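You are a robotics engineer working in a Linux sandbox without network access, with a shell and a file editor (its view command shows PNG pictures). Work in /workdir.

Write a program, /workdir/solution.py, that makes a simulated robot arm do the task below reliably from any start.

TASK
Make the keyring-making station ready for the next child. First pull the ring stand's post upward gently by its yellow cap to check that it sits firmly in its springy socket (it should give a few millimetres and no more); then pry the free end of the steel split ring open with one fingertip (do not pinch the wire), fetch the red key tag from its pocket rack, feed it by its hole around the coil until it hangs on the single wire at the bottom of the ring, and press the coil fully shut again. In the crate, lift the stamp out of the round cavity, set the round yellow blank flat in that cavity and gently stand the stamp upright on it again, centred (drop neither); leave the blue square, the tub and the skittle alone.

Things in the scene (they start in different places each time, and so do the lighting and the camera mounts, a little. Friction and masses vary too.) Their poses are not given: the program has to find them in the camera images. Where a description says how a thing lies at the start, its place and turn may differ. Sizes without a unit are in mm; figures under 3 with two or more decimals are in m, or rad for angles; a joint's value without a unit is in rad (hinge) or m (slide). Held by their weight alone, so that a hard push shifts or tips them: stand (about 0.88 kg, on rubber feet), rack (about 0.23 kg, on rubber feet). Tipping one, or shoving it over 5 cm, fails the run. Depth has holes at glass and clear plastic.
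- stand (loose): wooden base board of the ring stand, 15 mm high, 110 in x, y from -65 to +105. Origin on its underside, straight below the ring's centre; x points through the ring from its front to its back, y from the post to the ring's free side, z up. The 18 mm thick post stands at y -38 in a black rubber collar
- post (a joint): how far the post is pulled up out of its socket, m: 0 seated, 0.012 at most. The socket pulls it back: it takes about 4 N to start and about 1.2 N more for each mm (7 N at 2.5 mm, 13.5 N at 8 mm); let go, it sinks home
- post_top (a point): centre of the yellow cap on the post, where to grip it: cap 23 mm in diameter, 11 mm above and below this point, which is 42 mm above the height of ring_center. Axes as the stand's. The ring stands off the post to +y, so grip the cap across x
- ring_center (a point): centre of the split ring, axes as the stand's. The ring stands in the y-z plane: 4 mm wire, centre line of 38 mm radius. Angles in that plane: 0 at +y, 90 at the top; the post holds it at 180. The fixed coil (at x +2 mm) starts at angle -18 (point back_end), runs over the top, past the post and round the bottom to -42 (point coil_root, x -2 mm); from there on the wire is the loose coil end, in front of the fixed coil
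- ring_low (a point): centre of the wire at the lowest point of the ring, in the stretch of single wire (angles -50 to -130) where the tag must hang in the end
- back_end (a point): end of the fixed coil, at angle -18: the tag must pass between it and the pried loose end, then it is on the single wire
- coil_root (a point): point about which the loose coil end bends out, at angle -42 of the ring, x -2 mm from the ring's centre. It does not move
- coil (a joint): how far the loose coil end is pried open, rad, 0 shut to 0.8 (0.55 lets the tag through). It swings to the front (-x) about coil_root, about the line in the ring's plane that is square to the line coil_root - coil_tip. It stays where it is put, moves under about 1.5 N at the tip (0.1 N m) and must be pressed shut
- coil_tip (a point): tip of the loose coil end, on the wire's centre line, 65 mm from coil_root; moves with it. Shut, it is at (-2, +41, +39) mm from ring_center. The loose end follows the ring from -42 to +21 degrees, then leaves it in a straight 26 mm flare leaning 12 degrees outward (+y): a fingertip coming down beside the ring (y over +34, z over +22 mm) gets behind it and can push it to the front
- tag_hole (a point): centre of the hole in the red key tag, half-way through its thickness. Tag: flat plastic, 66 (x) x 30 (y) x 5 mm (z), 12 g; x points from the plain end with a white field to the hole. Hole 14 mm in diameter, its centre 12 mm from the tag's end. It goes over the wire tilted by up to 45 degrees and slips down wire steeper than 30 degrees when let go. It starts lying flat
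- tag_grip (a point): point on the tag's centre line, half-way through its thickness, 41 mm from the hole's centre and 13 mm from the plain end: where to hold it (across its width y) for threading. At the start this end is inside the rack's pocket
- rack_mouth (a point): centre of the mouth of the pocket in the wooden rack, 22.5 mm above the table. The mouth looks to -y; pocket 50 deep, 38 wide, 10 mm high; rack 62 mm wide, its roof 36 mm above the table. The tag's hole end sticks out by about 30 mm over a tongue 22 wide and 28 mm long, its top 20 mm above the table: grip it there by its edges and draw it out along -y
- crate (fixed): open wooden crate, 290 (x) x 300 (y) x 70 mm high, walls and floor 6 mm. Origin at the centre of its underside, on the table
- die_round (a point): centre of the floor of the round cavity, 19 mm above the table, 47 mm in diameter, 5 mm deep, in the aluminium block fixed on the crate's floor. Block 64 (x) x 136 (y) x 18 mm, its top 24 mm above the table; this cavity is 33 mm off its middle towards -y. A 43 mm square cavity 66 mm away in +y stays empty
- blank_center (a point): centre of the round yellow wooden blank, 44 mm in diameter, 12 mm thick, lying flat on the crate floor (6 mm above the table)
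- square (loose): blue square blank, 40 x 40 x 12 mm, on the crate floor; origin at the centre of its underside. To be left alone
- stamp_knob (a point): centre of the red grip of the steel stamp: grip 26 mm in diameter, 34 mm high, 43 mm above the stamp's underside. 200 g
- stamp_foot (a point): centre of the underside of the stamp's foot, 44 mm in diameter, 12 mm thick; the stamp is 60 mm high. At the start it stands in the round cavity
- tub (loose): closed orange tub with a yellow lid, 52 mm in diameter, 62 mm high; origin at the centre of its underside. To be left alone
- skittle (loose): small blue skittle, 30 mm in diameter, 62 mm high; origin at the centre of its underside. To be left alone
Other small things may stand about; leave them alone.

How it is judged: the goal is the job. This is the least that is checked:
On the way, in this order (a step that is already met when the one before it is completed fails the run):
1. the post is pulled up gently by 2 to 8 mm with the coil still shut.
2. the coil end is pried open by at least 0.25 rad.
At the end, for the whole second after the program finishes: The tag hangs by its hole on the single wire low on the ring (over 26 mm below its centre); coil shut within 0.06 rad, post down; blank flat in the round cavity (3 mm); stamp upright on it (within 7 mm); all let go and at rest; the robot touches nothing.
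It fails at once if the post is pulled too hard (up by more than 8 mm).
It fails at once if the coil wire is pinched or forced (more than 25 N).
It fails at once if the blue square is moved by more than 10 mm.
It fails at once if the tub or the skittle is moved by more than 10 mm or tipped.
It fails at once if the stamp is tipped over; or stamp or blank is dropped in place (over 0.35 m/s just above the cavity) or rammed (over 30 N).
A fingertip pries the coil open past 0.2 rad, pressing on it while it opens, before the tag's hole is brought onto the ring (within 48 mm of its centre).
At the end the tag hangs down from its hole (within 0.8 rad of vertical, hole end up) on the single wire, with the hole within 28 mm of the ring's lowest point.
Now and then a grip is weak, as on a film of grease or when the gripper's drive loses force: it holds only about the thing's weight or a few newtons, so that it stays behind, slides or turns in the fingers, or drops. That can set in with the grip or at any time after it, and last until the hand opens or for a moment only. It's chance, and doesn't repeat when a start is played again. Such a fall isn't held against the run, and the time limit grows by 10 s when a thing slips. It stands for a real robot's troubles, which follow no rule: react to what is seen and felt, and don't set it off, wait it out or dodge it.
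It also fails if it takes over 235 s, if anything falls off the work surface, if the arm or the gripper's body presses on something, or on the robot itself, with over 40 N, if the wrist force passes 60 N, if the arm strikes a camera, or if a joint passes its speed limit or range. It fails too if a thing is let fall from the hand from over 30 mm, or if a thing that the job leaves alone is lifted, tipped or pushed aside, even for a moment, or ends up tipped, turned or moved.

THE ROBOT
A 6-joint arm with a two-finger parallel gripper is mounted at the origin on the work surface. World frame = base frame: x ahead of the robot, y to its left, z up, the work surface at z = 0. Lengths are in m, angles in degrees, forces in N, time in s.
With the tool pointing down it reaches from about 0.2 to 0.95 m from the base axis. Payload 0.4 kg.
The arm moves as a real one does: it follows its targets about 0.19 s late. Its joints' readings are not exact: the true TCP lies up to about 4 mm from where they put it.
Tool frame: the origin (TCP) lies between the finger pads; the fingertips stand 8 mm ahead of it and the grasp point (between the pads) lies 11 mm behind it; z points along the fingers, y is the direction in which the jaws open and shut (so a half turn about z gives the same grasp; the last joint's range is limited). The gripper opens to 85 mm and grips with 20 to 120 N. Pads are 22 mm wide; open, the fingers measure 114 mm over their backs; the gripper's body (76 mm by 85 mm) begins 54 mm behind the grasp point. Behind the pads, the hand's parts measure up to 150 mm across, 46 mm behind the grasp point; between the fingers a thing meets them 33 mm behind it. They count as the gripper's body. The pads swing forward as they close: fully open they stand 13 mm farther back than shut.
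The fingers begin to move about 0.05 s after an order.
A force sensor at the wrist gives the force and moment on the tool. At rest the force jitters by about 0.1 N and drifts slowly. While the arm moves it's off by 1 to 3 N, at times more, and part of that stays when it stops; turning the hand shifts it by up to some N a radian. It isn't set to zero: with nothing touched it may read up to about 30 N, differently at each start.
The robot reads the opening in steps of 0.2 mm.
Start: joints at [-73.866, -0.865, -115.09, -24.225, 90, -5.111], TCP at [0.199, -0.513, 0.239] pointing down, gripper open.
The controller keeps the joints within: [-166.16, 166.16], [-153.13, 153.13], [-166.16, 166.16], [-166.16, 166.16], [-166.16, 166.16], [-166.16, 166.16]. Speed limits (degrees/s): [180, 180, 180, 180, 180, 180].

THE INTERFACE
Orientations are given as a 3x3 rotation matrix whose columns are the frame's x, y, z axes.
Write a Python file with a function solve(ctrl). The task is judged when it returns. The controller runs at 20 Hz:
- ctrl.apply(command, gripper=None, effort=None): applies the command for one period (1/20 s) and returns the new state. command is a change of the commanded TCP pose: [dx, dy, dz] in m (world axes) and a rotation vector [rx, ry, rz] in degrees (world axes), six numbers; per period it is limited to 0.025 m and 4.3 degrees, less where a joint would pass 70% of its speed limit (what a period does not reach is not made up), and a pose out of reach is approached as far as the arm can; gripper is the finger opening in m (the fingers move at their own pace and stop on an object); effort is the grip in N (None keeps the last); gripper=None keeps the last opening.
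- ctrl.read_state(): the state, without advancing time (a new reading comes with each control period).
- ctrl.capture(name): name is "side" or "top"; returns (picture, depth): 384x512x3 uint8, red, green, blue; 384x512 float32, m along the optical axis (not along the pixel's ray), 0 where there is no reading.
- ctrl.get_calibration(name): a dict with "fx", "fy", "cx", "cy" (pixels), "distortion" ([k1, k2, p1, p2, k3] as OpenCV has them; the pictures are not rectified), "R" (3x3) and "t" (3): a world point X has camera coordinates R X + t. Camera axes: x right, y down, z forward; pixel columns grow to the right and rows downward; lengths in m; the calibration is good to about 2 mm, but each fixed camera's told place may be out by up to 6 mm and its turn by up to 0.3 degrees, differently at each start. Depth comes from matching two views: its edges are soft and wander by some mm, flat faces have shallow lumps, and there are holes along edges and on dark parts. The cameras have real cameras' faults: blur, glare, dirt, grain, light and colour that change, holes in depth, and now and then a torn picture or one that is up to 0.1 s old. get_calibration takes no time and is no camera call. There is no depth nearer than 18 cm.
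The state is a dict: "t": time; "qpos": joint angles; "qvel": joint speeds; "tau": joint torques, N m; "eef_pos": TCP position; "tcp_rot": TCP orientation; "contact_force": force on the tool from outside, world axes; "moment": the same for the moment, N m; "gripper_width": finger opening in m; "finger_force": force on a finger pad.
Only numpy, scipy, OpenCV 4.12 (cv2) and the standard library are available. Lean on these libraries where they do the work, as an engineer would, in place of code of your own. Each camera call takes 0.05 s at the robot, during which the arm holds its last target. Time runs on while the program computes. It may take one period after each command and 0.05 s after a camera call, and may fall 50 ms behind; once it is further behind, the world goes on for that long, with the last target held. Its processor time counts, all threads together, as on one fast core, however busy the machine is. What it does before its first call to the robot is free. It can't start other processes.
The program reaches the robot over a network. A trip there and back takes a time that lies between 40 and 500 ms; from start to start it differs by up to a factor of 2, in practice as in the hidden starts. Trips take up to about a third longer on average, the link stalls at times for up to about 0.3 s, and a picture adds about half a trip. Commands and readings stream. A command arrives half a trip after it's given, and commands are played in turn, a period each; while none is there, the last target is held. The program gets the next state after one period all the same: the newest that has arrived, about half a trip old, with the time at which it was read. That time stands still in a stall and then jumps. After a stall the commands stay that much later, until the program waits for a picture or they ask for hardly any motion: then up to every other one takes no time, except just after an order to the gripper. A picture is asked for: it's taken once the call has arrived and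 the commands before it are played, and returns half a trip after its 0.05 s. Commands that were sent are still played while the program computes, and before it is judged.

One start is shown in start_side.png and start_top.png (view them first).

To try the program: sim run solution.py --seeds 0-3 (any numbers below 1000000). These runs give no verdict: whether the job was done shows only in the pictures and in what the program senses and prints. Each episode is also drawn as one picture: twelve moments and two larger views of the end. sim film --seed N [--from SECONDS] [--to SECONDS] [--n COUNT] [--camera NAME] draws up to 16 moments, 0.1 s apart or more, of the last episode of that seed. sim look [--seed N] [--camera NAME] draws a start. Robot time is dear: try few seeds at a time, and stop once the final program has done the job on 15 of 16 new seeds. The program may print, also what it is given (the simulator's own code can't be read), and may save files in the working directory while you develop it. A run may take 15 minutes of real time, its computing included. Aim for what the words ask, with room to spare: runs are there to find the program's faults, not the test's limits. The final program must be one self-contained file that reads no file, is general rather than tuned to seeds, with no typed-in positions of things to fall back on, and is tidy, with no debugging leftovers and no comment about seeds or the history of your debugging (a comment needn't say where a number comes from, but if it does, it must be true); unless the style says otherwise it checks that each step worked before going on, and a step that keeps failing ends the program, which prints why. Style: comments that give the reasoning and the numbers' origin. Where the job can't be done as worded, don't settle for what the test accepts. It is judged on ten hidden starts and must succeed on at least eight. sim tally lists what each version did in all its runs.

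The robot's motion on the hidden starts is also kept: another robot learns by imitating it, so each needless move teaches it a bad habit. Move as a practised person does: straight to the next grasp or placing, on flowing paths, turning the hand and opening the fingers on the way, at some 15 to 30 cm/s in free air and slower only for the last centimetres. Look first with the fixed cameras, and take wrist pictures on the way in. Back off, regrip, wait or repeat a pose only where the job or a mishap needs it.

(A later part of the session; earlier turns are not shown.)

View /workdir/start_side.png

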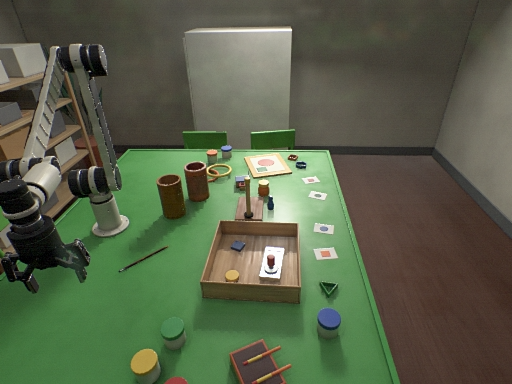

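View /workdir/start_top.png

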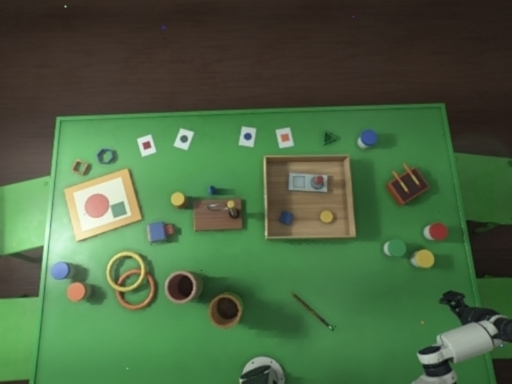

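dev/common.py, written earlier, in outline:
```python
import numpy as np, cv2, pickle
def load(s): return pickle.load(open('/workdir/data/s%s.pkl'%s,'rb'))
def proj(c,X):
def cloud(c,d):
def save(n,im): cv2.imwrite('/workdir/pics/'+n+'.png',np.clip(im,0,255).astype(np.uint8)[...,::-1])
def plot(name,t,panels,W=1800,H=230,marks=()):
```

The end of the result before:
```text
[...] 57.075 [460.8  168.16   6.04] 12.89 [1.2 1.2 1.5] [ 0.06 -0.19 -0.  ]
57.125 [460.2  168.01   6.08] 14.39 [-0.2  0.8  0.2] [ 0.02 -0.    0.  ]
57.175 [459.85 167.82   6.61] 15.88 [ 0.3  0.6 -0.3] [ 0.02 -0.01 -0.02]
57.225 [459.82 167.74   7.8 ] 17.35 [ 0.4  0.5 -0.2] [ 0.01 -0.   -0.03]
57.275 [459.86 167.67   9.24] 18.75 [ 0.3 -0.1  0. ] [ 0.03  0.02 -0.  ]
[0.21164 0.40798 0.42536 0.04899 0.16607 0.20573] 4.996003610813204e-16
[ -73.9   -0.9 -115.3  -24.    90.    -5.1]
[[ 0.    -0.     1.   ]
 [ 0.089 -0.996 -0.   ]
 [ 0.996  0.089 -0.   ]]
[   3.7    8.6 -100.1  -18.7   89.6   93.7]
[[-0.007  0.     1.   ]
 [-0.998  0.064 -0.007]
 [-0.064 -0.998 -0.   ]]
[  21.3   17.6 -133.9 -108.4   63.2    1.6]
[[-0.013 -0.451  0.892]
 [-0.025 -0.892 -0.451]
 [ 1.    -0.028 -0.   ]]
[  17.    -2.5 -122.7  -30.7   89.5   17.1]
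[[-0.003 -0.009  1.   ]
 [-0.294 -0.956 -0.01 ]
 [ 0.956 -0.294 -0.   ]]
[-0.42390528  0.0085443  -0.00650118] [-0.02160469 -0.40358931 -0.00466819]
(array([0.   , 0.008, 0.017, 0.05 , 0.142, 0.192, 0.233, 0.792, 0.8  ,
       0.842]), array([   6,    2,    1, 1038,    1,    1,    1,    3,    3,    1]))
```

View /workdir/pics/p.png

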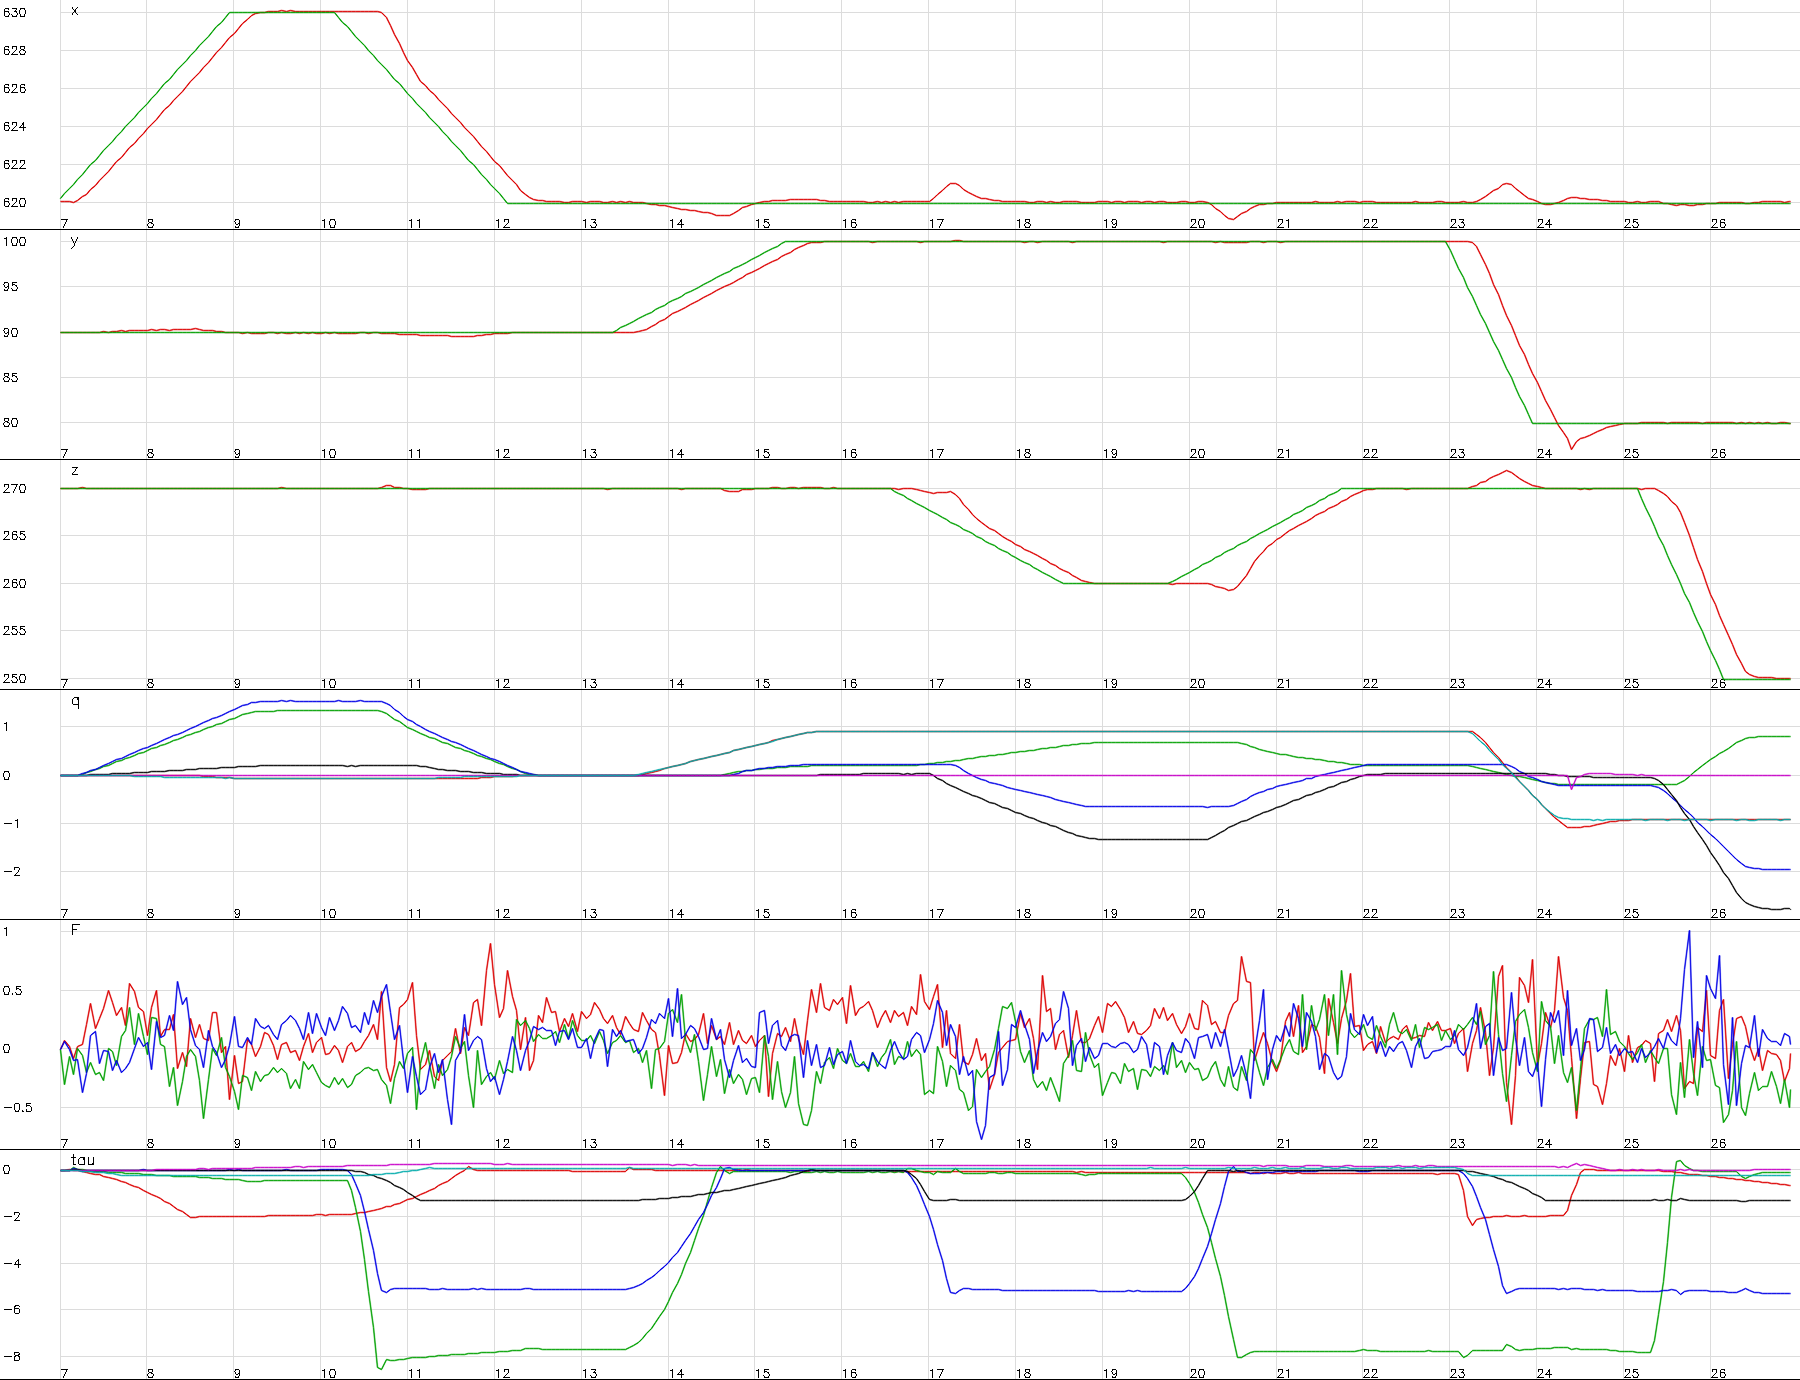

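```bash
cd /workdir/dev; cat >> common.py <<'E'
from scipy.spatial.transform import Rotation as Ro
D1,A2,A3,D4,D5,D6=0.21164,0.40798,0.42536,0.04899,0.16607,0.20573
def frames(q):
    q=np.radians(q); rz=lambda a:Ro.from_rotvec([0,0,a]).as_matrix(); ry=lambda a:Ro.from_rotvec([0,a,0]).as_matrix()
    A=rz(q[0]);B=A@ry(q[1]);C=B@ry(-q[2]);E=C@ry(q[3])
    p2=np.array([0,0,D1]);p3=p2+B[:,2]*A2;p4=p3+C[:,2]*A3;p5=p4+E@[0,D4,D5]
    return p3,p4,p5,C,E
def scatter(Ps,ax,lim,sc=2000,cols=None):
    (a0,a1),(b0,b1)=lim; im=np.full((int((b1-b0)*sc),int((a1-a0)*sc),3),255,np.uint8)
    for a in np.arange(np.ceil(a0/.02)*.02,a1,.02): cv2.line(im,(int((a-a0)*sc),0),(int((a-a0)*sc),9999),(215,215,215)); cv2.putText(im,'%d'%round(a*1e3),(int((a-a0)*sc)-8,im.shape[0]-3),0,.3,(0,0,0))
    for b in np.arange(np.ceil(b0/.02)*.02,b1,.02): cv2.line(im,(0,int((b1-b)*sc)),(9999,int((b1-b)*sc)),(215,215,215)); cv2.putText(im,'%d'%round(b*1e3),(0,int((b1-b)*sc)),0,.3,(0,0,0))
    for k,P in enumerate(Ps):
        u=((P[:,ax[0]]-a0)*sc).astype(int);v=((b1-P[:,ax[1]])*sc).astype(int); m=(u>=0)&(v>=0)&(u<im.shape[1]-1)&(v<im.shape[0]-1)
        for du in(0,1):
            for dv in(0,1): im[v[m]+dv,u[m]+du]=[(220,0,0),(0,0,220),(0,150,0),(0,0,0)][k%4]
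    return im
E
python3 -W ignore - <<'E'
from common import *
from scipy import ndimage as ni
for s in range(12):
    D=load(s); ds=np.array([f[1] for f in D['top']]); ds[ds==0]=np.nan
    P=cloud(D['cal']['top'],np.nanmean(ds,0))
    l,n=ni.label((P[...,2]>.11)&(P[...,0]>.15)&(P[...,1]>-.2)); o=[]
    for k in range(1,n+1):
        Q=P[l==k]
        if len(Q)>25: Q=Q[Q[:,2]>np.percentile(Q[:,2],90)-.008]; o.append('(%.3f %.3f h%.3f w%.3f)'%(*(Q[:,:2].max(0)+Q[:,:2].min(0))/2,np.median(Q[:,2]),np.ptp(Q[:,1])))
    print(s,*o)
D=pickle.load(open('../data/ex1.pkl','rb'))
A={'top':[],'side':[]};H={'top':[],'side':[]}
for c in D['C']:
    p3,p4,p5,C,E=frames(c['s']['qpos'])
    for n in A:
        d=c[n][0][1]; P=cloud(D['cal'][n],d)[d>0]; P=P[P[:,2]>.17]
        A[n].append((P-p4)@E)
        if abs(c['s']['gripper_width']-.03)<.002: H[n].append((P-c['s']['eef_pos'])@c['s']['tcp_rot'])
A=[np.vstack(v) for v in A.values()];H=[np.vstack(v) for v in H.values()]
A=[a[(abs(a[:,0])<.1)&(abs(a[:,1])<.2)] for a in A];H=[a[(abs(a[:,0])<.1)&(abs(a[:,1])<.1)] for a in H]
l=((-.1,.26),(-.14,.14));l2=((-.3,.06),(-.1,.1))
save('p',np.vstack([np.hstack([scatter(A,(2,1),l,2400),scatter(A,(2,0),l,2400)]),np.hstack([scatter(H,(2,1),l2,2400),scatter(H,(2,0),l2,2400)])]))
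E
```

View /workdir/pics/p.png

```text
0 (0.566 0.105 h0.187 w0.016) (0.311 0.240 h0.151 w0.095) (0.236 0.109 h0.157 w0.091)
1 (0.599 0.105 h0.181 w0.013) (0.300 0.247 h0.146 w0.095) (0.226 0.114 h0.151 w0.095)
2 (0.621 0.046 h0.188 w0.014) (0.311 0.239 h0.151 w0.094) (0.237 0.109 h0.156 w0.090)
3 (0.532 0.077 h0.188 w0.017) (0.306 0.235 h0.153 w0.093) (0.231 0.104 h0.157 w0.093)
4 (0.570 0.128 h0.180 w0.014) (0.303 0.237 h0.146 w0.095) (0.226 0.107 h0.152 w0.090)
5 (0.605 0.089 h0.185 w0.016)
6 (0.549 0.031 h0.187 w0.013) (0.302 0.235 h0.149 w0.096) (0.228 0.106 h0.154 w0.090)
7 (0.604 0.040 h0.185 w0.017) (0.302 0.236 h0.148 w0.097) (0.229 0.105 h0.153 w0.095)
8 (1.405 0.819 h0.116 w0.140) (0.640 0.057 h0.189 w0.013) (0.306 0.235 h0.152 w0.095) (0.232 0.106 h0.157 w0.094)
9 (0.655 0.038 h0.183 w0.013) (0.313 0.241 h0.147 w0.097) (0.237 0.110 h0.152 w0.093)
10 (0.600 0.062 h0.184 w0.016) (0.233 0.107 h0.155 w0.092)
11 (0.599 0.082 h0.187 w0.014) (0.298 0.236 h0.150 w0.092) (0.222 0.105 h0.155 w0.092)
```

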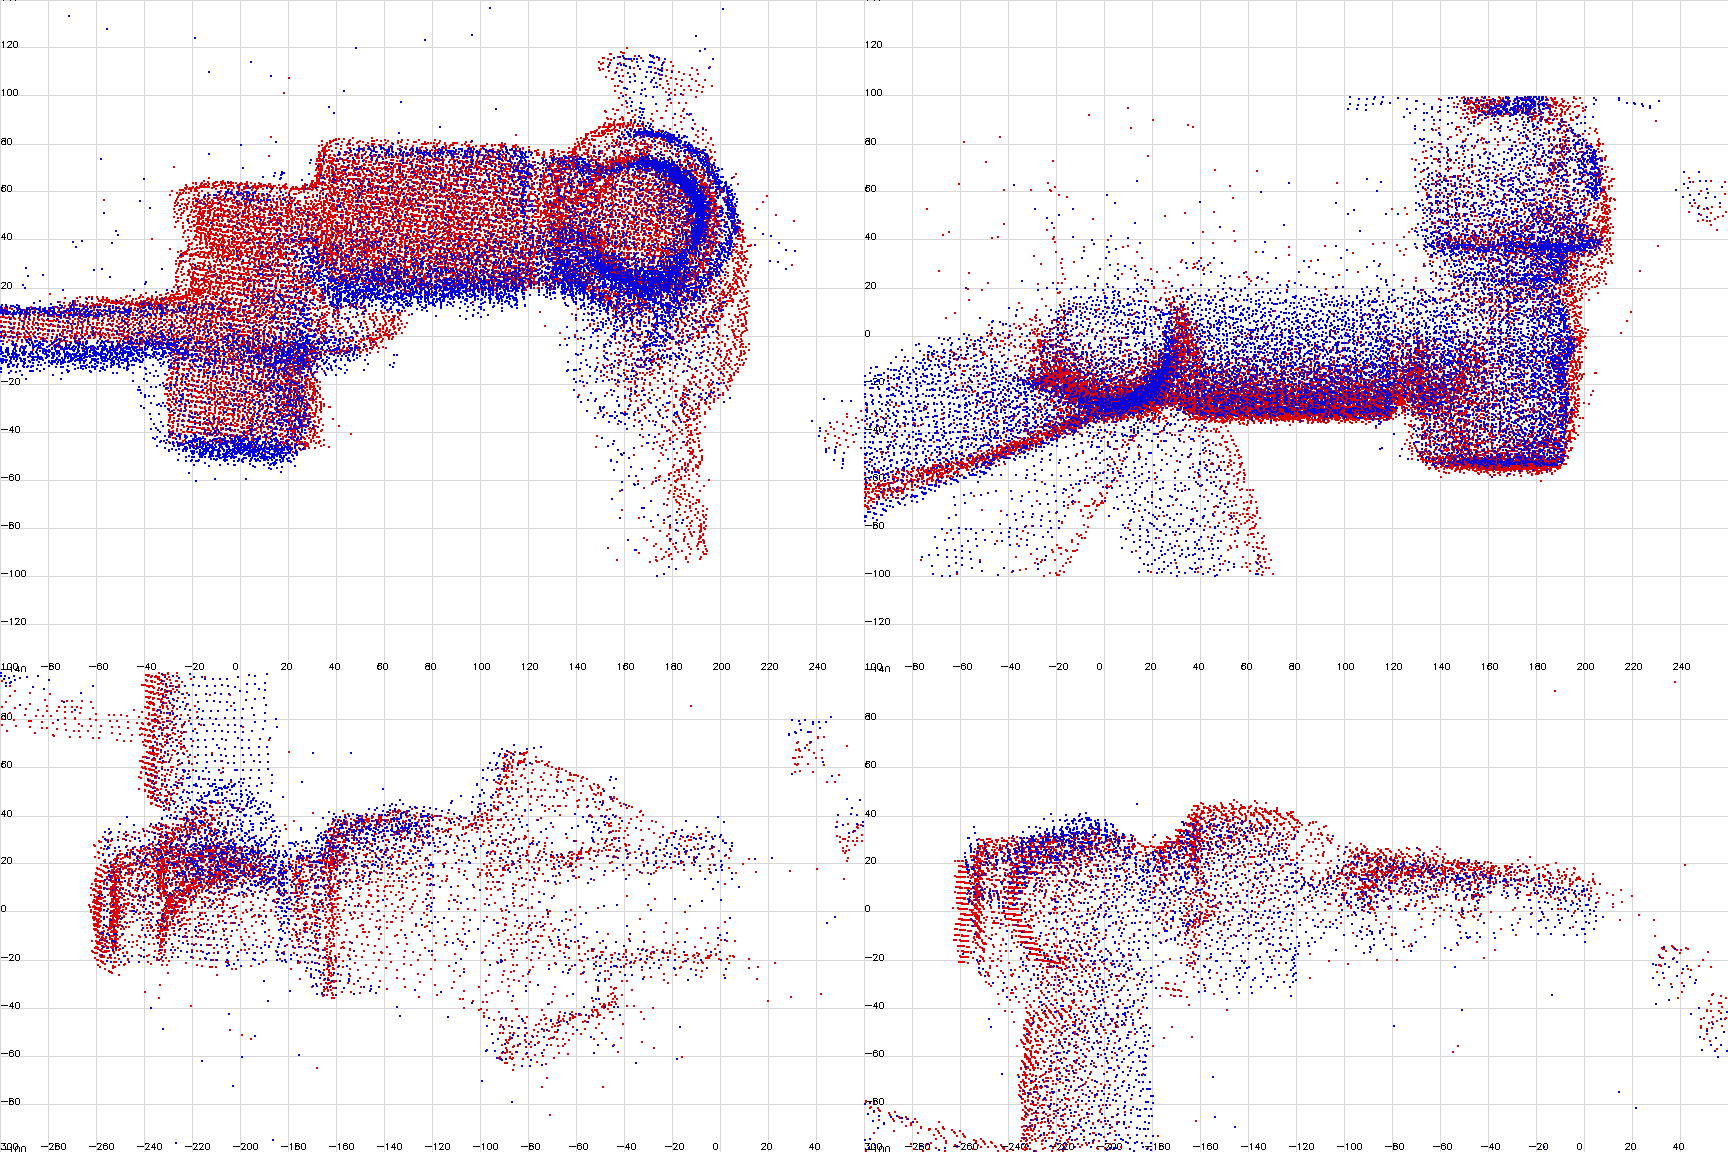

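```bash
cd /workdir/dev; cat > geo.py <<'E'
from common import *
U=np.array([0,12.64,64.48]);U/=np.linalg.norm(U); AX=np.array([0,U[2],-U[1]]); ROOT=np.array([-2,28.24,-25.43])
def ring(a,x): a=np.radians(a); return np.c_[x+0*a,38*np.cos(a),38*np.sin(a)]
def loose(th):
    arc=ring(np.linspace(21,-42,43),-2.); fl=arc[0]+np.outer(np.linspace(26,1,26),[0,np.sin(np.radians(12)),np.cos(np.radians(12))])
    return Ro.from_rotvec(-th*AX).apply(np.vstack([fl,arc])-ROOT)+ROOT
def wire(th):
    a=np.arange(-43.5,-180,-1.5); return np.vstack([loose(th),ring(a,np.interp(a,[-180,-42],[0,-2]))])
FIX=ring(np.arange(-18,180,1.5),2.)
def box(p,c,h):
    q=abs(p-c)-h; return np.linalg.norm(np.maximum(q,0),axis=-1)+np.minimum(q.max(-1),0)
def tag_sdf(p):
    q=abs(p[...,:2]-[-21,0])-[33,15]; d2=np.linalg.norm(np.maximum(q,0),axis=-1)+np.minimum(q.max(-1),0)
    d2=np.maximum(d2,7-np.linalg.norm(p[...,:2],axis=-1)); dz=abs(p[...,2])-2.5
    return np.hypot(np.maximum(d2,0),np.maximum(dz,0))+np.minimum(np.maximum(d2,dz),0)
def hand_sdf(p):
    p=p.copy();p[...,1]=abs(p[...,1])
    return np.min([box(p,[0,22.5,-14],[11,7.5,22]),box(p,[0,35,-45],[17,17,15]),box(p,[0,0,-60],[20,45,16]),box(p,[0,0,-80],[20,72,23]),
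      np.maximum(np.hypot(p[...,0]/38,p[...,1]/43)*38-38,p[...,2]+65)],0)
def tagR(pitch,roll,yaw): return (Ro.from_euler('x',-roll,degrees=True)*Ro.from_euler('y',-pitch,degrees=True)*Ro.from_euler('z',yaw,degrees=True)).as_matrix()
def grip(beta,L):
    R=Ro.from_euler('y',-beta,degrees=True).as_matrix()@np.diag([1.,-1,-1])
    low=-1.5; # lowest pad corner in the tag frame
    tipc=np.array([-L,0,low+11*np.sin(np.radians(beta))]); return R,tipc-8*R[:,2]
def ik(p,R):
    p5=p-D6*R[:,2]; q1=np.arctan2(p5[1],p5[0])-np.arcsin(D4/np.hypot(*p5[:2])); n=np.array([-np.sin(q1),np.cos(q1),0])
    ez=np.cross(R[:,2],n); ez/=np.linalg.norm(ez); p4=p5-D4*n-D5*ez
    return p4,n,ez,p5
CUPS=[(.305,.238,.15,.054),(.231,.107,.156,.052)]
def arm_clear(p,R):
    p4,n,ez,p5=ik(p,R)
    S=np.vstack([p4+np.outer(np.linspace(-.04,.055,5),n),p4+D4*n+np.outer(np.linspace(.03,.17,6),ez)])
    return min((np.hypot(np.maximum(np.hypot(S[:,0]-x,S[:,1]-y)-r,0),np.maximum(S[:,2]-h,0))-.035).min() for x,y,h,r in CUPS)*1e3
STANDS=[(x,y,w) for x,y in((.53,.08),(.53,.14),(.56,.18),(.6,.18),(.66,.16),(.66,.07)) for w in(-15,0,15)]
def arm_all(ph,Rh):
    o=[]
    for x,y,w in STANDS:
        Z=Ro.from_euler('z',w,degrees=True).as_matrix(); o.append(arm_clear(np.array([x,y,.135])+Z@ph/1e3,Z@Rh))
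    return np.array(o)
if __name__=='__main__':
    th=.68;W=wire(th);print(W[0],W[68])
    for name,k in(('gap',52),('root',68),('end',80)):
      for beta in(0,15):
        for al in(5,15,25):
          for ro in(20,40):
            Rt=tagR(al,ro,0);Rg,pg=grip(beta,43);h=W[k]-2.5*Rt[:,0];Rh=Rt@Rg;ph=h+Rt@pg
            a=arm_all(ph,Rh)
            print(name,beta,al,ro,'hole %.1f fix %.1f hand %.1f arm min %.0f med %.0f'%(tag_sdf((W-h)@Rt).min()-2,tag_sdf((FIX-h)@Rt).min()-2,hand_sdf((W-ph)@Rh).min()-2,a.min(),np.median(a)),STANDS[a.argmin()])
E
python3 geo.py
```

```text
[-43.31634915  38.07027242  24.70767332] [ -2.00181388  28.23937994 -25.42759269]
gap 0 5 20 hole 0.4 fix 2.1 hand 4.8 arm min 108 med 140 (0.53, 0.08, 15)
gap 0 5 40 hole 0.3 fix 2.1 hand -0.2 arm min 87 med 136 (0.53, 0.08, 15)
gap 0 15 20 hole 1.1 fix 2.3 hand 5.0 arm min 64 med 100 (0.53, 0.08, 15)
gap 0 15 40 hole 1.0 fix 2.2 hand 4.0 arm min 37 med 94 (0.53, 0.08, 15)
gap 0 25 20 hole 1.8 fix 2.0 hand 10.9 arm min 16 med 51 (0.53, 0.08, 15)
gap 0 25 40 hole 1.6 fix 1.9 hand 10.9 arm min -16 med 43 (0.53, 0.08, 15)
gap 15 5 20 hole 0.4 fix 2.1 hand 10.6 arm min 55 med 89 (0.53, 0.08, 15)
gap 15 5 40 hole 0.3 fix 2.1 hand 10.6 arm min 25 med 85 (0.53, 0.08, 15)
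gap 15 15 20 hole 1.1 fix 2.3 hand 17.4 arm min 5 med 36 (0.53, 0.08, 15)
gap 15 15 40 hole 1.0 fix 2.2 hand 14.7 arm min -29 med 27 (0.53, 0.08, 15)
gap 15 25 20 hole 1.8 fix 2.0 hand 25.6 arm min -35 med -12 (0.53, 0.08, 15)
gap 15 25 40 hole 1.6 fix 1.9 hand 21.5 arm min -35 med -23 (0.53, 0.08, 0)
root 0 5 20 hole 2.3 fix 10.7 hand -5.4 arm min 97 med 130 (0.53, 0.08, 15)
root 0 5 40 hole 2.5 fix 10.7 hand -8.7 arm min 74 med 128 (0.53, 0.08, 15)
root 0 15 20 hole 2.5 fix 9.5 hand -3.3 arm min 53 med 91 (0.53, 0.08, 15)
root 0 15 40 hole 2.5 fix 9.5 hand -4.8 arm min 24 med 84 (0.53, 0.08, 15)
root 0 25 20 hole 2.5 fix 7.9 hand 6.3 arm min 5 med 41 (0.53, 0.08, 15)
root 0 25 40 hole 2.5 fix 7.9 hand 5.0 arm min -28 med 30 (0.53, 0.08, 15)
root 15 5 20 hole 2.3 fix 10.7 hand 2.1 arm min 43 med 78 (0.53, 0.08, 15)
root 15 5 40 hole 2.5 fix 10.7 hand 1.1 arm min 12 med 74 (0.53, 0.08, 15)
root 15 15 20 hole 2.5 fix 9.5 hand 11.1 arm min -6 med 28 (0.53, 0.08, 15)
root 15 15 40 hole 2.5 fix 9.5 hand 9.7 arm min -35 med 17 (0.53, 0.08, 15)
root 15 25 20 hole 2.5 fix 7.9 hand 18.9 arm min -35 med -19 (0.53, 0.08, 0)
root 15 25 40 hole 2.5 fix 7.9 hand 19.1 arm min -35 med -33 (0.53, 0.08, 0)
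end 0 5 20 hole 0.8 fix 20.8 hand -12.6 arm min 88 med 125 (0.53, 0.08, 15)
end 0 5 40 hole 2.2 fix 22.3 hand -11.3 arm min 64 med 120 (0.53, 0.08, 15)
end 0 15 20 hole 0.8 fix 19.4 hand -1.0 arm min 44 med 83 (0.53, 0.08, 15)
end 0 15 40 hole 1.6 fix 20.9 hand -2.1 arm min 14 med 75 (0.53, 0.08, 15)
end 0 25 20 hole 0.3 fix 17.8 hand -3.1 arm min -3 med 33 (0.53, 0.08, 15)
end 0 25 40 hole 1.0 fix 19.3 hand 0.8 arm min -35 med 24 (0.53, 0.08, 15)
end 15 5 20 hole 0.8 fix 20.8 hand 3.3 arm min 35 med 72 (0.53, 0.08, 15)
end 15 5 40 hole 2.2 fix 22.3 hand 1.8 arm min 2 med 63 (0.53, 0.08, 15)
end 15 15 20 hole 0.8 fix 19.4 hand 10.8 arm min -14 med 19 (0.53, 0.08, 15)
end 15 15 40 hole 1.6 fix 20.9 hand 13.8 arm min -35 med 9 (0.53, 0.08, 15)
end 15 25 20 hole 0.3 fix 17.8 hand 10.9 arm min -35 med -18 (0.53, 0.08, 0)
end 15 25 40 hole 1.0 fix 19.3 hand 14.2 arm min -35 med -28 (0.53, 0.08, 0)
```

```bash
cd /workdir/dev; cat > per.py <<'E'
import numpy as np, cv2
from scipy import ndimage
from scipy.optimize import least_squares
from scipy.special import ndtr
from scipy.spatial.transform import Rotation
class Camera:
    def __init__(s,cal):
        s.K=np.array([[cal['fx'],0,cal['cx']],[0,cal['fy'],cal['cy']],[0,0,1]]); s.dist=np.asarray(cal['distortion'],float)
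        s.R=np.array(cal['R']); s.centre=-s.R.T@cal['t']
        uv=np.dstack(np.meshgrid(np.arange(512.),np.arange(384.)))
        n=cv2.undistortPoints(uv.reshape(-1,1,2),s.K,s.dist).reshape(384,512,2)
        s.local=np.dstack([n,np.ones((384,512))]); s.rays=s.local@s.R
    def points(s,d): return s.centre+s.rays*d[...,None]
    def project(s,X): return cv2.projectPoints(np.reshape(X,(-1,3))-s.centre,cv2.Rodrigues(s.R)[0],np.zeros(3),s.K,s.dist)[0].reshape(-1,2)
    def level(s,d):
        P=s.points(d)[::2,::2].reshape(-1,3); P=P[(abs(P[:,2])<.02)&(np.hypot(P[:,0],P[:,1])<.9)&(P[:,0]>.1)]-s.centre
        A=np.c_[P[:,:2],np.ones(len(P))]; m=np.ones(len(P),bool)
        for th in(.008,.005,.004,.004):
            c=np.linalg.lstsq(A[m],P[m,2],rcond=None)[0]; m=abs(A@c-P[:,2])<th
        s.R=s.R@Rotation.from_rotvec([-c[1],c[0],0]).as_matrix().T; s.centre[2]=-c[2]; s.rays=s.local@s.R
class View:
    def __init__(s,cam,frames):
        s.cam=cam; s.rgb=np.median([f[0] for f in frames],0).astype(np.float32)
        d=np.array([f[1] for f in frames]); n=(d>0).sum(0); s.depth=np.where(n>0,d.sum(0)/np.maximum(n,1),np.nan)
    def done(s): s.P=s.cam.points(s.depth); s.z=s.P[...,2]; return s
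def sdf(part,x,y):
    cx,cy,hx,hy,z0,z1=part
    if hy is None: return np.hypot(x-cx,y-cy)-hx
    return np.maximum(abs(x-cx)-hx,abs(y-cy)-hy)
def render(cam,slope,parts,pose,floor,blur):
    c,s=np.cos(pose[2]),np.sin(pose[2]); Rm=np.array([[c,-s],[s,c]])
    o=(cam.centre[:2]-pose[:2])@Rm; d=slope@Rm
    lay=sorted(((z,k) for k,p in enumerate(parts) for z in np.linspace(p[5],p[4],max(2,int((p[5]-p[4])/.008)+1),endpoint=False)),reverse=True)
    cover=np.zeros(len(slope)); H=np.zeros(len(slope)); top=None
    for z,k in lay:
        xy=o+d*(cam.centre[2]-z); a=ndtr(-sdf(parts[k],xy[:,0],xy[:,1])/(blur*(cam.centre[2]-z)/cam.K[0,0]))
        if top is None: top=a
        new=np.maximum(cover,a); H+=(new-cover)*z; cover=new
    return H+(1-cover)*floor,cover,top
def fit(view,parts,pose,floor,mode='d',margin=.012,ignore=None,blur=.8,free=3):
    cam=view.cam; pose=np.array(pose,float)
    u,v=cam.project([*pose[:2],parts[0][5]])[0].astype(int); r=45; win=np.s_[max(v-r,0):v+r,max(u-r,0):u+r]
    rays=cam.rays[win].reshape(-1,3); slope=-rays[:,:2]/rays[:,2:]; z=view.z[win].ravel(); rgb=view.rgb[win].reshape(-1,3)
    H,cov,top=render(cam,slope,parts,pose,floor,2.); m=(cov>.03)&np.isfinite(z)&(abs(z-H)<.02+.3*(H-floor))
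    if ignore is not None: m&=~ignore[win].ravel()
    slope,z,rgb,cov,top=slope[m],z[m],rgb[m],cov[m],top[m]
    bg=np.median(rgb[cov<.15],0); fg=np.median(rgb[top>.85*top.max()],0); n=fg-bg*(fg@bg)/(bg@bg); sig=rgb@n/(fg@n)
    def res(x):
        H,cov,top=render(cam,slope,parts,np.r_[x[:free],pose[free:]],floor,abs(x[-1]))
        if mode=='d':
            A=np.c_[np.ones(len(z)),H]; return (z-A@np.linalg.lstsq(A,z,rcond=None)[0])/.003
        A=np.c_[np.ones(len(z)),top,cov-top]; return (sig-A@np.linalg.lstsq(A,sig,rcond=None)[0])/.1
    r=least_squares(res,np.r_[pose[:free],blur],x_scale=np.r_[[.001,.001,.01][:free],.2],loss='soft_l1',xtol=1e-4,ftol=1e-4)
    return np.r_[r.x[:free],pose[free:]],r.x[-1],r.fun.std()
E
cat > t1.py <<'E'
from common import *
from per import *
import time
BOARD=[(0,.02,.055,.085,0,.015)]
POST=[(0,0,.0115,None,.166,.188),(0,0,.009,None,.1,.166)]
for s in range(12):
    D=load(s);cam=Camera(D['cal']['top']);V=View(cam,D['top']);cam.level(V.depth);V.done()
    P=V.P; m=(V.z>.172)&(V.z<.2)&(P[...,0]>.4)&(abs(P[...,1])<.3); l,n=ndimage.label(m); k=np.argmax(np.bincount(l[m])); cap=np.median(P[l==k],0)
    Q=P[(abs(V.z-.015)<.005)&(np.linalg.norm(P[...,:2]-cap[:2],axis=-1)<.17)]
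    best=max((((sdf(BOARD[0],*(((Q[:,:2]-cap[:2])@Ro.from_euler('z',a).as_matrix()[:2,:2])+[0,-.038]).T)<0).sum(),a) for a in np.radians(np.arange(-180,180,2))))[1]
    p0=np.r_[cap[:2]+.038*np.array([-np.sin(best),np.cos(best)]),best]
    ign=ndimage.binary_dilation(~(V.z<.028),iterations=2)
    t=time.time();pd,bd,ed=fit(V,BOARD,p0,0,'d',ignore=ign);t=time.time()-t
    pc,bc,ec=fit(V,BOARD,pd,0,'c',ignore=ign)
    post=lambda p:p[:2]-.038*np.array([-np.sin(p[2]),np.cos(p[2])])
    # cap as a disc
    c=cam.project([*cap[:2],.188])[0]; yy,xx=np.mgrid[:384,:512]; inner=np.hypot(xx-c[0],yy-c[1])<2.2
    h=np.nanmean(V.z[inner])
    cd,_,_=fit(V,POST,[*cap[:2],0],.015,'d',free=2)
    print(s,(pd[:2]*1e3).round(1),'yaw %.1f'%np.degrees(pd[2]),'col-dep',((pc-pd)[:2]*1e3).round(1),'%.2f'%np.degrees(pc-pd)[2],'blur %.2f %.2f e %.2f %.2f'%(bd,bc,ed,ec),'cap-post',((cd[:2]-post(pd))*1e3).round(1),((cd[:2]-post(pc))*1e3).round(1),'h %.1f t %.2f'%(h*1e3,t))
E
OMP_NUM_THREADS=1 python3 -W ignore t1.py
```

```text
0 [575.1 140.1] yaw -14.0 col-dep [-3.3  0.3] -0.12 blur 1.01 2.42 e 0.68 1.06 cap-post [-1.7 -1.7] [ 1.7 -2.1] h 186.3 t 0.01
1 [594.2 136.2] yaw 10.4 col-dep [0.4 1. ] 0.04 blur 0.89 2.15 e 0.75 1.14 cap-post [-2.   0.3] [-2.4 -0.7] h 185.6 t 0.01
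2 [625.9  82.9] yaw -11.9 col-dep [-0.6  1.9] 0.00 blur 0.81 2.26 e 0.76 0.99 cap-post [-1.3 -0.7] [-0.7 -2.6] h 186.4 t 0.01
3 [531.5 117.5] yaw 0.5 col-dep [-0.  2.] 0.56 blur 1.01 2.12 e 0.79 1.19 cap-post [-1.2  0.5] [-1.5 -1.5] h 185.3 t 0.01
4 [581.3 163. ] yaw -12.6 col-dep [-1.   0.4] 0.28 blur 0.98 1.95 e 0.73 1.09 cap-post [-1.6  1.1] [-0.8  0.7] h 184.7 t 0.01
5 [610.8 124.4] yaw -6.8 col-dep [0.5 1.5] -0.24 blur 0.96 1.84 e 0.77 1.20 cap-post [-1.9  0.6] [-2.2 -0.9] h 187.9 t 0.01
6 [550.7  72.6] yaw -4.3 col-dep [0.  1.1] -0.15 blur 0.96 1.84 e 0.80 0.79 cap-post [-0.5  1.6] [-0.5  0.5] h 186.9 t 0.01
7 [606.5  75.6] yaw -8.8 col-dep [0.4 1.3] 0.32 blur 0.92 2.46 e 0.77 0.82 cap-post [-0.8  0.7] [-1.4 -0.6] h 185.9 t 0.01
8 [637.1  92.9] yaw 5.9 col-dep [0.8 1.5] -0.25 blur 0.94 2.70 e 0.78 1.05 cap-post [-2.1  1.3] [-2.7 -0.2] h 186.3 t 0.01
9 [650.6  77.1] yaw 6.2 col-dep [0.7 0.6] -0.87 blur 0.93 1.84 e 0.80 0.93 cap-post [-1.9  0. ] [-2.  -0.5] h 186.2 t 0.01
10 [611.2  93.8] yaw -11.2 col-dep [-1.3  2.1] 0.88 blur 0.98 2.15 e 0.82 0.97 cap-post [-3.9  1.1] [-3.2 -0.9] h 185.8 t 0.01
11 [615.5 120.1] yaw -13.3 col-dep [-3.   1.4] 0.13 blur 0.98 2.26 e 0.83 0.95 cap-post [-3.4 -1.6] [-0.5 -2.9] h 189.0 t 0.01
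```

```bash
cd /workdir/dev; python3 -W ignore - <<'E'
from common import *
D=pickle.load(open('../data/ex1.pkl','rb'));L=[l for l in D['L'] if l['t']<55]
g=lambda k:np.array([l[k] for l in L])
t=g('t');R=g('tcp_rot');F=g('contact_force');M=g('moment')
gz=np.array([0,0,-1.])
A=np.concatenate([R,np.stack([np.cross(R[:,:,k],gz) for k in range(3)],-1),np.tile(np.eye(3),(len(t),1,1))],2)
for n in (6,9):
    c=np.linalg.lstsq(A[...,:n].reshape(-1,n),M.ravel(),rcond=None)[0];r=M-A[...,:n]@c;print(c.round(3),r.std(0))
    if n==6:r6=r
plot('p',t,[('res',r6),('res',r),('F',F-F[0])])
from per import *
BOARD=[(0,.02,.055,.085,0,.015)]
for s,p0 in((0,[.5751,.1401,-.244]),(1,[.5942,.1362,.18]),(2,[.6259,.0829,-.21]),(3,[.5315,.1175,0])):
    D=load(s);cam=Camera(D['cal']['top']);V=View(cam,D['top']);cam.level(V.depth);V.done();ign=ndimage.binary_dilation(~(V.z<.028),iterations=2)
    o=np.array([fit(View(cam,[f]).done(),BOARD,p0,0,'d',ignore=ign)[0] for f in D['top']]);print((o.std(0,ddof=1)*[1e3,1e3,57]).round(2))
E
```

View /workdir/pics/p.png

```text
[ 0.43  -0.198 -0.109  0.215 -0.247  1.101] [0.09038704 0.31227781 0.11073367]
[ 0.383  0.244 -0.064  0.369 -0.661  1.859  0.592 -0.315  0.07 ] [0.01957536 0.03732912 0.09399185]
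[0.37 0.85 0.52]
[0.61 0.87 0.15]
[0.43 0.44 0.45]
[0.45 0.54 0.26]
```

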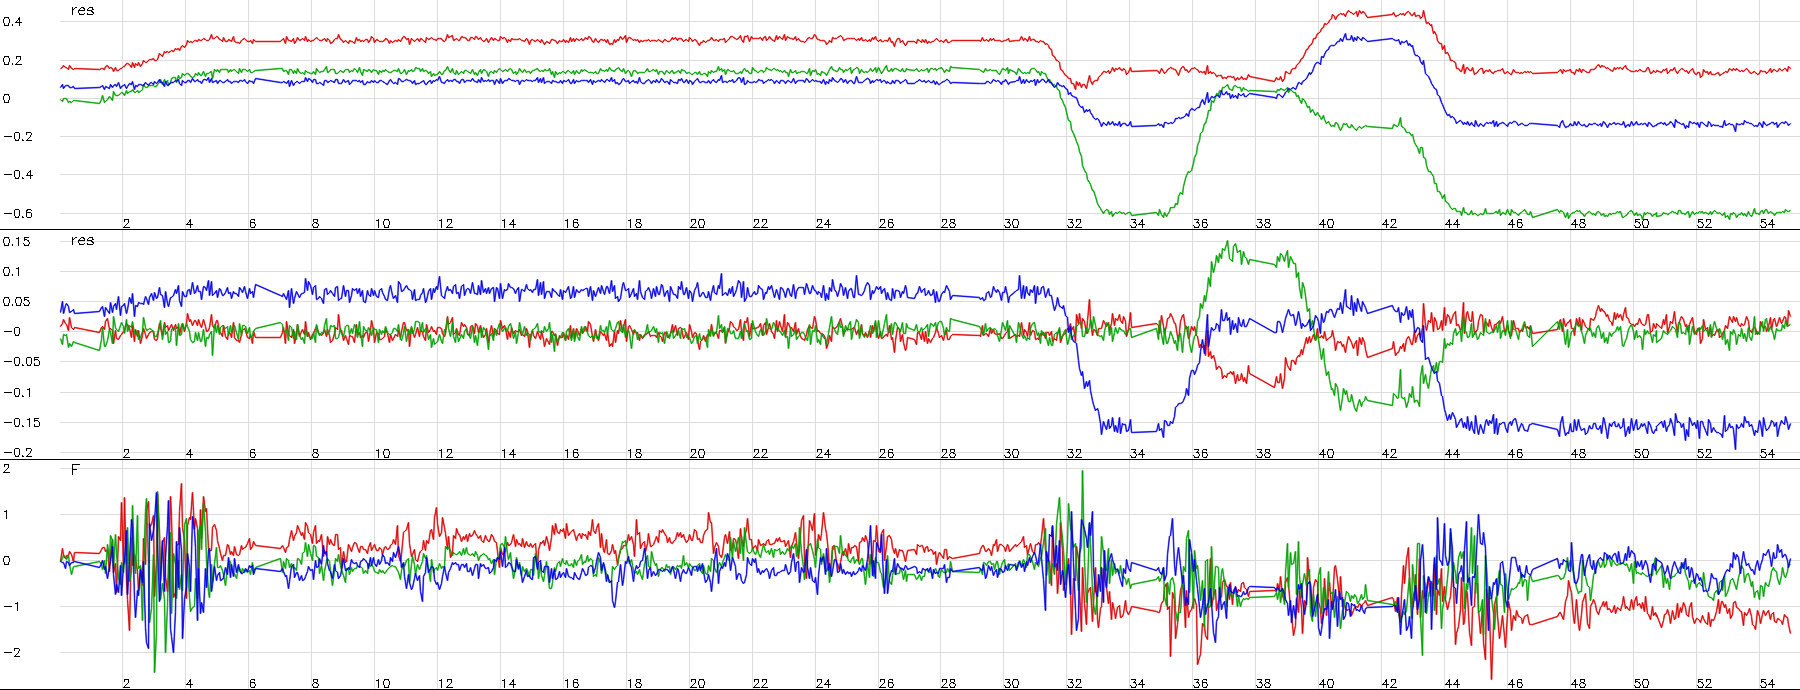

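```bash
cd /workdir/dev; cat > t2.py <<'E'
from geo import *
import geo,itertools
geo.STANDS[:]=[(x,y,w) for x,y in((.52,.06),(.52,.11),(.52,.17),(.57,.17),(.62,.17)) for w in(-15,15)]
th=.70;W=wire(th)
g=np.array([(a,b) for a in np.arange(-5,5.1,.5) for b in np.arange(-4,4.1,.5)])
def ev(k,al,ro,ya,beta,L=45):
    Rt=tagR(al,ro,ya);Rg,pg=grip(beta,L)
    H=W[k]+g@Rt[:,:2].T
    Wn=W[max(0,k-14):k+14]
    c1=tag_sdf((Wn[None]-H[:,None])@Rt).min(1)-2; c2=tag_sdf((FIX[None,:50]-H[:,None])@Rt).min(1)-2
    c=np.minimum(c1,c2);i=c.argmax();h=H[i];Rh=Rt@Rg;ph=h+Rt@pg
    return c[i],g[i],min(hand_sdf((W-ph)@Rh).min(),hand_sdf((FIX-ph)@Rh).min())-2,arm_all(ph,Rh).min()
if __name__=='__main__':
  for beta in(0,10,20):
    print('beta',beta)
    for k in(3,26,42,52,60,68,80):
        o=[]
        for al,ro,ya in itertools.product((0,8,16,24,32),(0,10,20,30,45),(-40,-20,0,20)):
            c,off,hd,ar=ev(k,al,ro,ya,beta)
            if hd>4 and ar>10:o.append((round(c,1),al,ro,ya,tuple(off),round(hd),round(ar)))
        o.sort(reverse=True);print(k,[' '.join(str(x).replace('np.float64','') for x in a) for a in o[:4]])
E
python3 t2.py
```

```text
beta 0
3 ['4.6 32 10 20 ((0.0), (0.0)) 35 33', '4.6 32 10 0 ((0.0), (0.0)) 35 30', '4.6 32 10 -20 ((0.0), (0.0)) 35 28', '4.6 32 10 -40 ((0.0), (0.0)) 35 30']
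26 ['4.3 32 0 -40 ((-0.5), (0.5)) 29 22', '4.2 32 0 20 ((0.5), (0.5)) 29 18', '4.2 32 0 0 ((0.0), (0.5)) 28 17', '4.2 32 0 -20 ((0.0), (0.5)) 28 18']
42 ['4.0 24 0 20 ((0.0), (0.0)) 16 45', '4.0 24 0 0 ((0.0), (0.0)) 16 44', '4.0 24 0 -20 ((0.0), (0.0)) 16 45', '3.8 24 10 20 ((0.0), (-0.5)) 15 41']
52 ['1.9 24 20 0 ((-2.0), (-1.5)) 11 19', '1.9 24 10 0 ((-2.0), (-1.5)) 11 30', '1.9 24 0 0 ((-2.0), (-2.0)) 11 36', '1.8 24 0 20 ((-2.5), (-1.5)) 13 37']
60 ['2.8 8 30 -40 ((0.0), (0.0)) 11 67', '2.7 8 45 -20 ((0.0), (-0.5)) 5 48', '2.6 8 45 -40 ((-0.5), (0.0)) 19 42', '2.4 8 20 -40 ((0.5), (-1.0)) 5 83']
68 ['3.9 16 30 -40 ((-0.5), (-0.5)) 12 25', '3.9 8 45 -40 ((-1.0), (-0.5)) 15 35', '3.7 8 30 -40 ((-1.0), (-0.5)) 7 61', '3.4 0 45 -40 ((-1.0), (-1.0)) 13 66']
80 ['3.9 0 45 -40 ((0.0), (-0.5)) 8 58', '3.8 8 45 -40 ((0.5), (0.0)) 11 25', '2.6 8 30 -40 ((0.0), (-0.5)) 5 52']
beta 10
3 ['4.0 24 20 20 ((0.0), (0.0)) 34 31', '4.0 24 20 0 ((0.0), (0.0)) 34 18', '4.0 24 20 -20 ((0.0), (0.0)) 34 12', '4.0 24 20 -40 ((0.0), (0.0)) 35 13']
26 ['3.9 24 0 0 ((0.0), (1.0)) 30 15', '3.9 24 0 -20 ((-0.5), (1.0)) 31 18', '3.9 24 0 -40 ((-0.5), (0.5)) 30 27', '3.8 24 0 20 ((0.0), (1.0)) 31 18']
42 ['3.4 16 0 0 ((0.0), (-0.5)) 23 44', '3.3 16 0 20 ((0.0), (0.0)) 21 47', '3.3 16 0 -20 ((0.0), (0.0)) 21 46', '3.2 16 10 20 ((0.0), (0.0)) 22 47']
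52 ['1.6 16 20 0 ((-2.0), (0.0)) 16 18', '1.6 16 10 0 ((-1.5), (-1.5)) 15 30', '1.6 16 0 0 ((-1.5), (-2.5)) 15 36', '1.5 16 0 20 ((-2.5), (-1.5)) 18 39']
60 ['2.8 8 30 20 ((0.0), (0.0)) 7 51', '2.8 8 30 -20 ((0.0), (-0.5)) 10 30', '2.8 8 30 -40 ((0.0), (0.0)) 21 29', '2.5 8 20 0 ((0.0), (-0.5)) 5 52']
68 ['3.7 8 30 -20 ((-1.0), (0.0)) 6 23', '3.7 8 30 -40 ((-1.0), (-0.5)) 17 23', '3.4 0 45 -20 ((-1.5), (-0.5)) 4 37', '3.4 0 45 -40 ((-1.0), (-1.0)) 19 35']
80 ['3.9 0 45 -40 ((0.0), (-0.5)) 17 24', '2.7 8 30 -20 ((0.0), (-0.5)) 6 14', '2.6 8 30 -40 ((0.0), (-0.5)) 13 14', '2.6 0 30 -40 ((0.0), (-0.5)) 8 52']
beta 20
3 ['3.8 24 0 -40 ((0.0), (0.5)) 35 11', '3.5 16 10 20 ((0.0), (-0.5)) 34 41', '3.4 16 20 -40 ((0.5), (0.0)) 34 11', '3.4 16 10 0 ((0.0), (0.0)) 35 28']
26 ['3.4 16 0 -20 ((-0.5), (1.0)) 30 17', '3.3 16 0 0 ((0.0), (1.0)) 29 14', '3.3 16 0 -40 ((-1.0), (1.0)) 29 31', '3.2 16 0 20 ((0.5), (1.5)) 29 18']
42 ['3.2 16 10 20 ((0.0), (0.0)) 28 11', '2.6 8 0 20 ((0.0), (-0.5)) 22 45', '2.6 8 0 0 ((0.0), (-0.5)) 24 43', '2.6 8 0 -20 ((0.0), (0.0)) 23 45']
52 ['1.4 8 20 0 ((-1.5), (-0.5)) 16 18', '1.4 8 0 20 ((-2.0), (-2.0)) 18 38', '1.3 8 10 0 ((-1.5), (-1.0)) 20 29', '1.2 8 10 20 ((-2.0), (-2.5)) 18 44']
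60 ['2.8 8 30 20 ((0.0), (0.0)) 12 21', '2.5 8 20 0 ((0.0), (-0.5)) 12 12', '2.4 8 20 20 ((0.0), (0.0)) 13 32', '2.0 8 10 20 ((0.0), (-0.5)) 14 39']
68 ['3.7 8 30 20 ((-1.0), (0.5)) 6 16', '3.2 0 30 20 ((-1.5), (0.5)) 8 53', '3.2 0 30 -20 ((-1.5), (-0.5)) 8 19', '3.1 0 30 -40 ((-1.0), (-1.5)) 19 22']
80 ['2.6 0 30 -40 ((0.0), (-0.5)) 17 11', '1.6 8 20 20 ((-0.5), (-0.5)) 12 20', '1.6 0 20 -40 ((0.5), (-0.5)) 10 33', '0.4 8 10 0 ((0.0), (-1.0)) 10 12']
```

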